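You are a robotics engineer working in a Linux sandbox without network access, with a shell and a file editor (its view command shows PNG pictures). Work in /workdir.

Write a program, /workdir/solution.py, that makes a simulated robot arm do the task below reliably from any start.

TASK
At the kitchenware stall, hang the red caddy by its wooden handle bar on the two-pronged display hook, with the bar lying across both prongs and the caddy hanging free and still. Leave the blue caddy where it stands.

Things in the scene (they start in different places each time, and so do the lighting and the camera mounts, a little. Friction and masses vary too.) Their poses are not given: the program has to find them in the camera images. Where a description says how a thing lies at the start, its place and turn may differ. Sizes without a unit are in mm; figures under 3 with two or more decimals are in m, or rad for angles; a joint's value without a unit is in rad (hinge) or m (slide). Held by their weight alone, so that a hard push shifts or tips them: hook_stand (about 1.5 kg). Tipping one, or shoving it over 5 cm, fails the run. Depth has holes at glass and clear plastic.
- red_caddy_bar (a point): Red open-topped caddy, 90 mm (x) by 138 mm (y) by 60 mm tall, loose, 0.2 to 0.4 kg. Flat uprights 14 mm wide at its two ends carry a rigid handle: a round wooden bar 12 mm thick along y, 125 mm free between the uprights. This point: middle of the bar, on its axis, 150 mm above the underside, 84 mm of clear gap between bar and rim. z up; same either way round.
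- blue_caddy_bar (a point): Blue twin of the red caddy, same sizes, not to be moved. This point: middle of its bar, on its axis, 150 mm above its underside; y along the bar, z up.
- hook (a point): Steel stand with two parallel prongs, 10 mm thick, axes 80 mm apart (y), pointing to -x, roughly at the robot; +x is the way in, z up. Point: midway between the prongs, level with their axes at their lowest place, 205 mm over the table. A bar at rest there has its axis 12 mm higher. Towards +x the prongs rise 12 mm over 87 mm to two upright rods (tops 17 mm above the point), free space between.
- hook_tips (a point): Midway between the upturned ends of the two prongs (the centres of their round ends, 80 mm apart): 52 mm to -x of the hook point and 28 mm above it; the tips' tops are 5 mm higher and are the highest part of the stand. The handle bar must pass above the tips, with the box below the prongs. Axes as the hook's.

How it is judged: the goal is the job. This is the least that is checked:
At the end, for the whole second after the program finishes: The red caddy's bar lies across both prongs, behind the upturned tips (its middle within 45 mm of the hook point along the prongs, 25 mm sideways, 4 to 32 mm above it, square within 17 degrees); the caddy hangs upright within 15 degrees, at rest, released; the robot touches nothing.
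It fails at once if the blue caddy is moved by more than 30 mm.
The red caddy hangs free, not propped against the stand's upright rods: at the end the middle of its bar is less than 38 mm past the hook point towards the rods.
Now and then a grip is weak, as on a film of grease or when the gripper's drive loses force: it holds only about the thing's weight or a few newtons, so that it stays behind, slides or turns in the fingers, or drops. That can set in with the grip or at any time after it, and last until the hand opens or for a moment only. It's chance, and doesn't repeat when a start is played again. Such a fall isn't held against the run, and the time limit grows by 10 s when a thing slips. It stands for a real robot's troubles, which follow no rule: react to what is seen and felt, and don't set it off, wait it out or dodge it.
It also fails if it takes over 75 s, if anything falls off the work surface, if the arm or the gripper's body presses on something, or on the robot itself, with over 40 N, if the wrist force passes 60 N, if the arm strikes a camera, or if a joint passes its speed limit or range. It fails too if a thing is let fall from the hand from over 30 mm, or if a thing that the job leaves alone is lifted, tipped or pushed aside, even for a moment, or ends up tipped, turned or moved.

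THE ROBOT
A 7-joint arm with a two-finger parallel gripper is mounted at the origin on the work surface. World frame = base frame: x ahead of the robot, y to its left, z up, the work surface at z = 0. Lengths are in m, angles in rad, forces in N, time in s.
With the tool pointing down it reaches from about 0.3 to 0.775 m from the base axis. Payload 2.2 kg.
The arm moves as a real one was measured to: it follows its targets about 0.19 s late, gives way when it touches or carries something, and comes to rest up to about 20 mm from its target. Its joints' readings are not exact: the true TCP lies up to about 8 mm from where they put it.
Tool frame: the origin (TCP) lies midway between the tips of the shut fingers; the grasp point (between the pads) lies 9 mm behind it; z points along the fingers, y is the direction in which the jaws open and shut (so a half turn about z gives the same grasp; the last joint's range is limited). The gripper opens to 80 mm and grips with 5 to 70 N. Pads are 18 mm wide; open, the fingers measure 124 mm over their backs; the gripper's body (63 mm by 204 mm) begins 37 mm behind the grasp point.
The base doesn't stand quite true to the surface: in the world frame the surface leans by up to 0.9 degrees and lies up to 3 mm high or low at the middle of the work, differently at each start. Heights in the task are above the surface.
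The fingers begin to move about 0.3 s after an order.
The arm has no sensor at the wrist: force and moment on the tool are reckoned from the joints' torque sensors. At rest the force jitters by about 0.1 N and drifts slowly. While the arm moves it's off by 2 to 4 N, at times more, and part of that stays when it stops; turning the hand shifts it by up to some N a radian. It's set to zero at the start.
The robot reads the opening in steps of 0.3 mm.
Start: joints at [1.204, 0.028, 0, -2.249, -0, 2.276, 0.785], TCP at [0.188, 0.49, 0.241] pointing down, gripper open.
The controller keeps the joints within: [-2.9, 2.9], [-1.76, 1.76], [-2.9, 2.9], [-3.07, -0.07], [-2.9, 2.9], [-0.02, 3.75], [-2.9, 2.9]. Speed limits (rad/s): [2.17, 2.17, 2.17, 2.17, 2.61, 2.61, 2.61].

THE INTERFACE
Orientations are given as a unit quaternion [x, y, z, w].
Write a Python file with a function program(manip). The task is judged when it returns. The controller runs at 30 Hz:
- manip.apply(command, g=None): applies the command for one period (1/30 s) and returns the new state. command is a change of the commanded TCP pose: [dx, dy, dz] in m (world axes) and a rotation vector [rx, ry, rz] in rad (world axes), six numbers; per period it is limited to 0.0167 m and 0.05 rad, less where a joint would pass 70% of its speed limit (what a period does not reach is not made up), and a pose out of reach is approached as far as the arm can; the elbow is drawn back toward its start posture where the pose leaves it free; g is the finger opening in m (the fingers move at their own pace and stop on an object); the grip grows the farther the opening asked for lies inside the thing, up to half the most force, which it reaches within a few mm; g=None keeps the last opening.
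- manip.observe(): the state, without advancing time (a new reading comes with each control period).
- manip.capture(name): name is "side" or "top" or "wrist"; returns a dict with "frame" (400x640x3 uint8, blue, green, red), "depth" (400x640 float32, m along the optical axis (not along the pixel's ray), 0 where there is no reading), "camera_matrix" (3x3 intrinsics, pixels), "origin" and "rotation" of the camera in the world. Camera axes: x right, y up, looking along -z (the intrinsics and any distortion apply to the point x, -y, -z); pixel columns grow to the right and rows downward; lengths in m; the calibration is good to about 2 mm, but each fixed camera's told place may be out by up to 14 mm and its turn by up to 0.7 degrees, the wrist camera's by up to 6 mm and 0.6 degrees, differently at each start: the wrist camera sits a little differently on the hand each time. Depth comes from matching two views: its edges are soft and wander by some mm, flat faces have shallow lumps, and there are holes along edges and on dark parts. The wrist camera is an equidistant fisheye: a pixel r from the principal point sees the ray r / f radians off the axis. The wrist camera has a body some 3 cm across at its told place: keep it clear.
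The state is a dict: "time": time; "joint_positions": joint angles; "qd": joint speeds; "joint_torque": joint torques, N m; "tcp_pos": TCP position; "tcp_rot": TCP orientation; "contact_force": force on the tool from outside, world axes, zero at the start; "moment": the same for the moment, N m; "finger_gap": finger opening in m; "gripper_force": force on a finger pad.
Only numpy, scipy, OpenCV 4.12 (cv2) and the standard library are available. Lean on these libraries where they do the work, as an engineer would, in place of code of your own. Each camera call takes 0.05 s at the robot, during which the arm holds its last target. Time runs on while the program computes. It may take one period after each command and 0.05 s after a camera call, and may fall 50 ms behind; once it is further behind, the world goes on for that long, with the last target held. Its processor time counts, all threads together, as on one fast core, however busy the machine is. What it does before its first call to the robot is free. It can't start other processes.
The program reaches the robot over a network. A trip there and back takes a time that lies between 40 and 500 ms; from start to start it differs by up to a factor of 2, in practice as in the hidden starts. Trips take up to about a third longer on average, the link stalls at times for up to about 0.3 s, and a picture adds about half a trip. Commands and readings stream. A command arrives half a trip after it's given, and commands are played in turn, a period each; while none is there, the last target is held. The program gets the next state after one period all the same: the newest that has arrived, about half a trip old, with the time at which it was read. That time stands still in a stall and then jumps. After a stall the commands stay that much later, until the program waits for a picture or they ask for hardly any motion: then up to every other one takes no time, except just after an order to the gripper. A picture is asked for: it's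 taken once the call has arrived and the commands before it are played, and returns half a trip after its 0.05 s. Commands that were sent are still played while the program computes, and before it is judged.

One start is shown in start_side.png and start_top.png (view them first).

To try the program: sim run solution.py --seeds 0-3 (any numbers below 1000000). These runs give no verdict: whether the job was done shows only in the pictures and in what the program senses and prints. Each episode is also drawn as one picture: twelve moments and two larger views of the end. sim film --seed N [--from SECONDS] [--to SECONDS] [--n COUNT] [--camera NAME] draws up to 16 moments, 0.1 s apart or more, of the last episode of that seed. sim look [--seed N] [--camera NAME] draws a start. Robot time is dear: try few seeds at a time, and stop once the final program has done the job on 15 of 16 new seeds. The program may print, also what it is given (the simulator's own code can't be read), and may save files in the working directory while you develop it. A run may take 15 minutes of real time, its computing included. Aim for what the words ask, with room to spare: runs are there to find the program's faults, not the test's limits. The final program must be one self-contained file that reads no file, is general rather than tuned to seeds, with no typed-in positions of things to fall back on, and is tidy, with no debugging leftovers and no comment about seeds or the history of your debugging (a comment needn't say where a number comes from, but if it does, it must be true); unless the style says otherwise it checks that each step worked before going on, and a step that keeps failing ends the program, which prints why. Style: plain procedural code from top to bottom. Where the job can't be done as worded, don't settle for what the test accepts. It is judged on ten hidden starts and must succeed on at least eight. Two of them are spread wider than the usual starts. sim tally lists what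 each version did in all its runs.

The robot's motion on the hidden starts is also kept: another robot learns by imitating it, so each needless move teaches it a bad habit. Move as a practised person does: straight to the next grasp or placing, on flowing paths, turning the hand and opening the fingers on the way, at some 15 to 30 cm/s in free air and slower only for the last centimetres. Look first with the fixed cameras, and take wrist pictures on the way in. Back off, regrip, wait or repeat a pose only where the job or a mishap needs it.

```bash
cd /workdir; ls -la; sim --help; nproc; python3 -c "import scipy,numpy;print(scipy.__version__,numpy.__version__)"
```

View /workdir/start_side.png

View /workdir/start_top.png

```text
total 708
drwxr-xr-x  3 agent agent   4096 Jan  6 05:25 .
drwxr-xr-x 23 root  root    4096 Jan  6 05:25 ..
drwxr-xr-x  2 agent agent   4096 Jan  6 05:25 pics
-rw-r--r--  1 agent agent 360332 Jan  1  1970 start_side.png
-rw-r--r--  1 agent agent 350189 Jan  1  1970 start_top.png
usage: sim [-h] {run,look,film,tally} ...

positional arguments:
  {run,look,film,tally}

options:
  -h, --help            show this help message and exit
4
1.16.1 2.3.5
```

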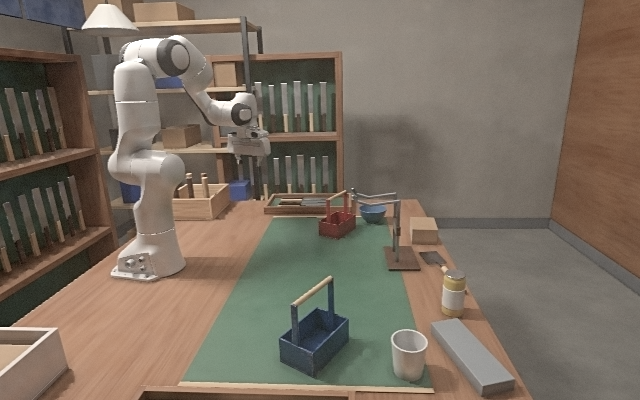

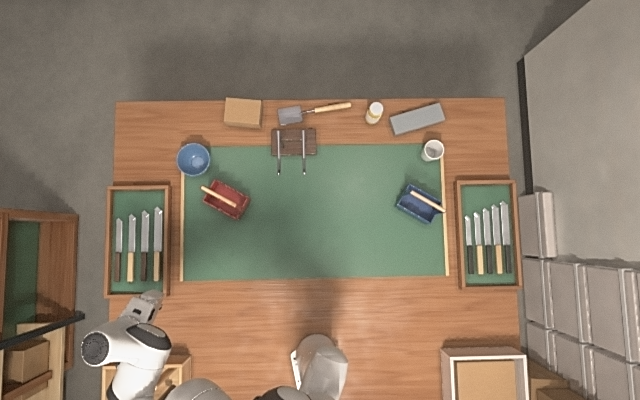

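```bash
cd /workdir; for c in run look film tally; do sim $c --help; done; ls pics
cat > grab.py <<'E'
import numpy as np, pickle, time, os, glob
def program(manip):
    s=manip.observe(); print(s)
    d={}
    for n in ['top','side','wrist']:
        d[n]=manip.capture(n); print(n, manip.observe()['time'], d[n]['origin'], d[n]['rotation'], d[n]['camera_matrix'].ravel(), d[n].keys())
    d['s']=s
    k=int(abs(d['top']['origin'][0])*1e6)
    pickle.dump(d,open('/workdir/data/start_%d.pkl'%k,'wb')); print(k)
E
mkdir -p data; sim run grab.py --seeds 0-7
```

```text
usage: sim run [-h] [--seeds SEEDS] [--film] program

positional arguments:
  program

options:
  -h, --help     show this help message and exit
  --seeds SEEDS
  --film
usage: sim look [-h] [--seed SEED] [--camera CAMERA]

options:
  -h, --help       show this help message and exit
  --seed SEED
  --camera CAMERA
usage: sim film [-h] [--seed SEED] [--from START] [--to STOP] [--n N]
                [--camera CAMERA]

options:
  -h, --help       show this help message and exit
  --seed SEED
  --from START
  --to STOP
  --n N
  --camera CAMERA
usage: sim tally [-h] [program]

positional arguments:
  program

options:
  -h, --help  show this help message and exit
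seed 0: ran (2.49 s)
  peaks (forces smoothed over 0.04 s; joint_speed as a share of its limit): {'wrist_N': 0.03, 'joint_speed': 0.0}
  printed:
    {'time': 0.0, 'joint_positions': array([ 1.20389787e+00,  3.31973827e-02,  1.04380327e-04, -2.24870726e+00,
           -8.06447686e-08,  2.27644744e+00,  7.85404430e-01]), 'qd': array([-0.00075902, -0.0003409 , -0.00060856,  0.00011222,  0.00075105,
            0.00136601, -0.00031209]), 'joint_torque': array([ -0.10546443, -30.1978635 ,  -0.05611115,  21.28793136,
             0.46843685,   2.41734184,   0.04552175]), 'tcp_pos': array([0.1881071 , 0.48963414, 0.23828909]), 'tcp_rot': array([ 0.82420308,  0.56628778, -0.00224988,  0.00154379]), 'contact_force': array([0., 0., 0.]), 'moment': array([-0.00159525, -0.00103186, -0.0023995 ]), 'gripper_force': 0.0, 'finger_gap': 0.08047599999999999}
    top 0.2667 [ 0.45328897 -0.01654536  1.37065233] [-0.02618869  0.02169763  0.71137187 -0.70199247] [366.04618379   0.         319.61497722   0.         366.04618379
     201.74778871   0.           0.           1.        ] dict_keys(['frame', 'depth', 'camera_matrix', 'origin', 'rotation'])
    side 0.7 [ 0.6334789  -1.10233217  0.54024487] [0.60296659 0.02742281 0.04041373 0.79627007] [376.93928561   0.         324.30943916   0.         376.93928561
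     198.49525651   0.           0.           1.        ] dict_keys(['frame', 'depth', 'camera_matrix', 'origin', 'rotation'])
    wrist 1.0833 [0.21766169 0.55773596 0.33027521] [-0.17277807  0.03218994 -0.17949394  0.96793258] [309.70691629   0.         319.86783385   0.         309.70691629
     200.30179715   0.           0.           1.        ] dict_keys(['frame', 'depth', 'camera_matrix', 'origin', 'rotation'])
    453288
seed 1: ran (2.55 s)
  peaks (forces smoothed over 0.04 s; joint_speed as a share of its limit): {'wrist_N': 0.04, 'joint_speed': 0.0}
  printed:
    {'time': 0.0, 'joint_positions': array([ 1.20390043e+00,  3.32299159e-02,  1.00391595e-04, -2.24870224e+00,
            5.93154597e-07,  2.27645518e+00,  7.85398511e-01]), 'qd': array([-6.56700850e-04, -7.03438549e-04,  5.73535505e-04,  2.67854169e-04,
            6.89621057e-05,  6.97723826e-04,  8.01245912e-04]), 'joint_torque': array([ -0.35513393, -29.90496834,  -0.29294332,  21.43844582,
             0.48622331,   2.44586776,   0.04502394]), 'tcp_pos': array([0.18810797, 0.48963452, 0.23827486]), 'tcp_rot': array([ 0.8242019 ,  0.56628943, -0.00225814,  0.00154922]), 'contact_force': array([0., 0., 0.]), 'moment': array([ 0.00236785, -0.00541754,  0.00160283]), 'gripper_force': 0.0, 'finger_gap': 0.08047599999999999}
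    top 0.275 [0.44271894 0.00962829 1.38370727] [-0.02544421  0.02134264  0.71380792 -0.69955367] [366.04618379   0.         319.61497722   0.         366.04618379
     201.74778871   0.           0.           1.        ] dict_keys(['frame', 'depth', 'camera_matrix', 'origin', 'rotation'])
    side 0.7083 [ 0.64011099 -1.0838234   0.56148746] [0.59087751 0.04217476 0.0216715  0.80536663] [376.93928561   0.         324.30943916   0.         376.93928561
     198.49525651   0.           0.           1.        ] dict_keys(['frame', 'depth', 'camera_matrix', 'origin', 'rotation'])
    wrist 1.1083 [0.21766319 0.55773736 0.33025639] [-0.17278858  0.03219188 -0.17949349  0.96793072] [309.70691629   0.         319.86783385   0.         309.70691629
     200.30179715   0.           0.           1.        ] dict_keys(['frame', 'depth', 'camera_matrix', 'origin', 'rotation'])
    442718
seed 2: ran (2.54 s)
  peaks (forces smoothed over 0.04 s; joint_speed as a share of its limit): {'wrist_N': 0.03, 'joint_speed': 0.0}
  printed:
    {'time': 0.0, 'joint_positions': array([ 1.20390420e+00,  3.31935196e-02,  1.02248394e-04, -2.24870924e+00,
           -2.25755581e-06,  2.27645761e+00,  7.85400816e-01]), 'qd': array([ 4.28077437e-04,  3.60852049e-04,  3.09201898e-04, -1.29328390e-03,
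           -7.15508182e-05,  3.86858743e-04,  2.01640863e-04]), 'joint_torque': array([-4.44156466e-02, -3.02605598e+01, -8.49030054e-03,  2.12556160e+01,
            4.69716566e-01,  2.41243144e+00,  3.33430490e-02]), 'tcp_pos': array([0.18810591, 0.48963652, 0.23829114]), 'tcp_rot': array([ 0.82420048,  0.56629159, -0.00224442,  0.00154109]), 'contact_force': array([0., 0., 0.]), 'moment': array([ 0.00059634,  0.00311112, -0.00169443]), 'gripper_force': 0.0, 'finger_gap': 0.08047599999999999}
    top 0.2917 [0.44029052 0.00708483 1.39634921] [ 0.02373494 -0.03280906 -0.70163995  0.71138007] [366.04618379   0.         319.61497722   0.         366.04618379
     201.74778871   0.           0.           1.        ] dict_keys(['frame', 'depth', 'camera_matrix', 'origin', 'rotation'])
    side 0.6833 [ 0.63009271 -1.08145506  0.57379979] [0.58789571 0.01796622 0.04295423 0.80759568] [376.93928561   0.         324.30943916   0.         376.93928561
     198.49525651   0.           0.           1.        ] dict_keys(['frame', 'depth', 'camera_matrix', 'origin', 'rotation'])
    wrist 1.1333 [0.21766712 0.55773895 0.33026811] [-0.17277539  0.03218939 -0.17949397  0.96793307] [309.70691629   0.         319.86783385   0.         309.70691629
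     200.30179715   0.           0.           1.        ] dict_keys(['frame', 'depth', 'camera_matrix', 'origin', 'rotation'])
    440290
seed 3: ran (2.18 s)
  peaks (forces smoothed over 0.04 s; joint_speed as a share of its limit): {'wrist_N': 0.06, 'joint_speed': 0.0}
  printed:
    {'time': 0.0, 'joint_positions': array([ 1.20390686e+00,  3.31979073e-02,  9.91944819e-05, -2.24870659e+00,
            4.57176499e-06,  2.27645348e+00,  7.85401464e-01]), 'qd': array([-5.43408034e-06, -5.33295968e-05, -9.33485154e-05, -4.38384269e-04,
           -1.32819431e-05, -9.20608544e-06,  1.12894725e-04]), 'joint_torque': array([  0.36526177, -30.22638733,   0.38366149,  21.25814297,
             0.4658856 ,   2.42017104,   0.04763142]), 'tcp_pos': array([0.18810533, 0.48963648, 0.23828962]), 'tcp_rot': array([ 0.82420202,  0.56628932, -0.00224828,  0.00154066]), 'contact_force': array([0., 0., 0.]), 'moment': array([-0.00157591, -0.0021908 , -0.00335011]), 'gripper_force': 0.0, 'finger_gap': 0.08047599999999999}
    top 0.2083 [ 4.35311227e-01 -7.01637826e-04  1.39279964e+00] [ 0.02397978 -0.01745333 -0.69841964  0.71507367] [366.04618379   0.         319.61497722   0.         366.04618379
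     201.74778871   0.           0.           1.        ] dict_keys(['frame', 'depth', 'camera_matrix', 'origin', 'rotation'])
    side 0.5 [ 0.60454802 -1.06862541  0.54563557] [0.59663937 0.01666118 0.04399241 0.80112953] [376.93928561   0.         324.30943916   0.         376.93928561
     198.49525651   0.           0.           1.        ] dict_keys(['frame', 'depth', 'camera_matrix', 'origin', 'rotation'])
    wrist 0.8083 [0.21766075 0.55773852 0.33027356] [-0.1727767   0.03218916 -0.17949142  0.96793331] [309.70691629   0.         319.86783385   0.         309.70691629
     200.30179715   0.           0.           1.        ] dict_keys(['frame', 'depth', 'camera_matrix', 'origin', 'rotation'])
    435311
seed 4: ran (2.18 s)
  peaks (forces smoothed over 0.04 s; joint_speed as a share of its limit): {'wrist_N': 0.03, 'joint_speed': 0.0}
  printed:
    {'time': 0.0, 'joint_positions': array([ 1.20390090e+00,  3.32315413e-02,  1.01380400e-04, -2.24869664e+00,
            1.22925774e-06,  2.27645369e+00,  7.85395436e-01]), 'qd': array([-2.20808294e-04, -3.12567733e-04, -3.69738006e-04,  7.52963733e-06,
            2.69071894e-04, -3.94960966e-04, -1.83145475e-04]), 'joint_torque': array([ -0.23470387, -29.91689726,  -0.19359805,  21.43202607,
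             0.47277085,   2.45766855,   0.03014542]), 'tcp_pos': array([0.18810784, 0.4896365 , 0.2382763 ]), 'tcp_rot': array([ 0.82420074,  0.56629113, -0.00225726,  0.00154831]), 'contact_force': array([0., 0., 0.]), 'moment': array([ 0.00622255, -0.0044693 ,  0.00668231]), 'gripper_force': 0.0, 'finger_gap': 0.08047599999999999}
    top 0.2417 [ 0.44043285 -0.00210915  1.3864316 ] [ 0.03072337 -0.02090389 -0.7044537   0.70877647] [366.04618379   0.         319.61497722   0.         366.04618379
     201.74778871   0.           0.           1.        ] dict_keys(['frame', 'depth', 'camera_matrix', 'origin', 'rotation'])
    side 0.5167 [ 0.6535139  -1.11264651  0.58172546] [0.59262458 0.04476805 0.05155013 0.80257991] [376.93928561   0.         324.30943916   0.         376.93928561
     198.49525651   0.           0.           1.        ] dict_keys(['frame', 'depth', 'camera_matrix', 'origin', 'rotation'])
    wrist 0.8 [0.21766185 0.5577358  0.33025583] [-0.17278889  0.03219187 -0.17949351  0.96793066] [309.70691629   0.         319.86783385   0.         309.70691629
     200.30179715   0.           0.           1.        ] dict_keys(['frame', 'depth', 'camera_matrix', 'origin', 'rotation'])
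    440432
seed 5: ran (2.18 s)
  peaks (forces smoothed over 0.04 s; joint_speed as a share of its limit): {'wrist_N': 0.04, 'joint_speed': 0.0}
  printed:
    {'time': 0.0, 'joint_positions': array([ 1.20390157e+00,  3.31870086e-02,  1.00856824e-04, -2.24871539e+00,
            1.90995543e-06,  2.27645060e+00,  7.85394593e-01]), 'qd': array([-3.51998707e-04, -4.77385771e-04,  1.39983497e-04,  3.25804413e-05,
            4.26362112e-04, -9.04490526e-04, -3.93242575e-04]), 'joint_torque': array([ -0.14048734, -30.2993001 ,  -0.09810196,  21.22598126,
             0.46277236,   2.40756813,   0.05029377]), 'tcp_pos': array([0.18810623, 0.48963272, 0.2382913 ]), 'tcp_rot': array([ 0.82420061,  0.56629138, -0.00224805,  0.00154168]), 'contact_force': array([0., 0., 0.]), 'moment': array([-0.00052588,  0.00140761,  0.00225641]), 'gripper_force': 0.0, 'finger_gap': 0.08047599999999999}
    top 0.1167 [4.40018819e-01 3.42303589e-05 1.37192823e+00] [-0.02089795  0.02476048  0.71426398 -0.699126  ] [366.04618379   0.         319.61497722   0.         366.04618379
     201.74778871   0.           0.           1.        ] dict_keys(['frame', 'depth', 'camera_matrix', 'origin', 'rotation'])
    side 0.5417 [ 0.61191275 -1.095654    0.55706306] [0.60515114 0.0348713  0.02789864 0.79485707] [376.93928561   0.         324.30943916   0.         376.93928561
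     198.49525651   0.           0.           1.        ] dict_keys(['frame', 'depth', 'camera_matrix', 'origin', 'rotation'])
    wrist 0.8 [0.21766686 0.55773913 0.33027239] [-0.17277456  0.03218919 -0.17949404  0.96793321] [309.70691629   0.         319.86783385   0.         309.70691629
     200.30179715   0.           0.           1.        ] dict_keys(['frame', 'depth', 'camera_matrix', 'origin', 'rotation'])
    440018
seed 6: ran (2.18 s)
  peaks (forces smoothed over 0.04 s; joint_speed as a share of its limit): {'wrist_N': 0.05, 'joint_speed': 0.0}
  printed:
    {'time': 0.0, 'joint_positions': array([ 1.20389753e+00,  3.32167220e-02,  1.00618645e-04, -2.24870434e+00,
           -3.10374111e-06,  2.27645543e+00,  7.85399368e-01]), 'qd': array([ 4.47811946e-05, -2.17067510e-04, -1.90503512e-04,  1.84269465e-04,
            1.07402589e-04, -3.46442232e-04,  1.94283774e-05]), 'joint_torque': array([ -0.32731029, -29.98903048,  -0.28284647,  21.3865693 ,
             0.46506438,   2.44118465,   0.03724256]), 'tcp_pos': array([0.18810983, 0.48963429, 0.2382809 ]), 'tcp_rot': array([ 0.82420224,  0.56628898, -0.00225267,  0.00154716]), 'contact_force': array([0., 0., 0.]), 'moment': array([0.00273757, 0.00099623, 0.0012697 ]), 'gripper_force': 0.0, 'finger_gap': 0.08047599999999999}
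    top 0.175 [ 0.47804675 -0.00988445  1.38372104] [ 0.01447867 -0.01697268 -0.70125251  0.71256383] [366.04618379   0.         319.61497722   0.         366.04618379
     201.74778871   0.           0.           1.        ] dict_keys(['frame', 'depth', 'camera_matrix', 'origin', 'rotation'])
    side 0.5 [ 0.63626539 -1.09119022  0.56470749] [0.60207771 0.02506358 0.05347724 0.79625024] [376.93928561   0.         324.30943916   0.         376.93928561
     198.49525651   0.           0.           1.        ] dict_keys(['frame', 'depth', 'camera_matrix', 'origin', 'rotation'])
    wrist 0.8 [0.2176627  0.55773653 0.33026097] [-0.17278617  0.03219143 -0.17949346  0.96793117] [309.70691629   0.         319.86783385   0.         309.70691629
     200.30179715   0.           0.           1.        ] dict_keys(['frame', 'depth', 'camera_matrix', 'origin', 'rotation'])
    478046
seed 7: ran (2.64 s)
  peaks (forces smoothed over 0.04 s; joint_speed as a share of its limit): {'wrist_N': 0.04, 'joint_speed': 0.0}
  printed:
    {'time': 0.0, 'joint_positions': array([ 1.20389841e+00,  3.31865313e-02,  1.00034170e-04, -2.24871664e+00,
            1.26985633e-06,  2.27645151e+00,  7.85399354e-01]), 'qd': array([ 2.60625941e-05,  9.54838583e-05,  2.11883805e-04, -5.29845708e-04,
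            8.76575896e-05,  2.60872405e-04, -3.49306556e-04]), 'joint_torque': array([  0.08409093, -30.33713234,   0.0861994 ,  21.23315174,
             0.46106906,   2.39326069,   0.04647832]), 'tcp_pos': array([0.18810815, 0.4896317 , 0.23829108]), 'tcp_rot': array([ 0.82420297,  0.56628794, -0.00224785,  0.00154185]), 'contact_force': array([0., 0., 0.]), 'moment': array([-0.00334168,  0.00223788,  0.00606255]), 'gripper_force': 0.0, 'finger_gap': 0.08047599999999999}
    top 0.3167 [ 0.41069634 -0.02184113  1.36935669] [ 0.04342487 -0.02399262 -0.69468584  0.71760032] [366.04618379   0.         319.61497722   0.         366.04618379
     201.74778871   0.           0.           1.        ] dict_keys(['frame', 'depth', 'camera_matrix', 'origin', 'rotation'])
    side 0.7917 [ 0.60896185 -1.10448979  0.56074037] [0.59368455 0.03593577 0.03114877 0.80329137] [376.93928561   0.         324.30943916   0.         376.93928561
     198.49525651   0.           0.           1.        ] dict_keys(['frame', 'depth', 'camera_matrix', 'origin', 'rotation'])
    wrist 1.225 [0.21766046 0.55773101 0.33027254] [-0.17277286  0.03218887 -0.17949393  0.96793354] [309.70691629   0.         319.86783385   0.         309.70691629
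     200.30179715   0.           0.           1.        ] dict_keys(['frame', 'depth', 'camera_matrix', 'origin', 'rotation'])
    410696
8 run
```

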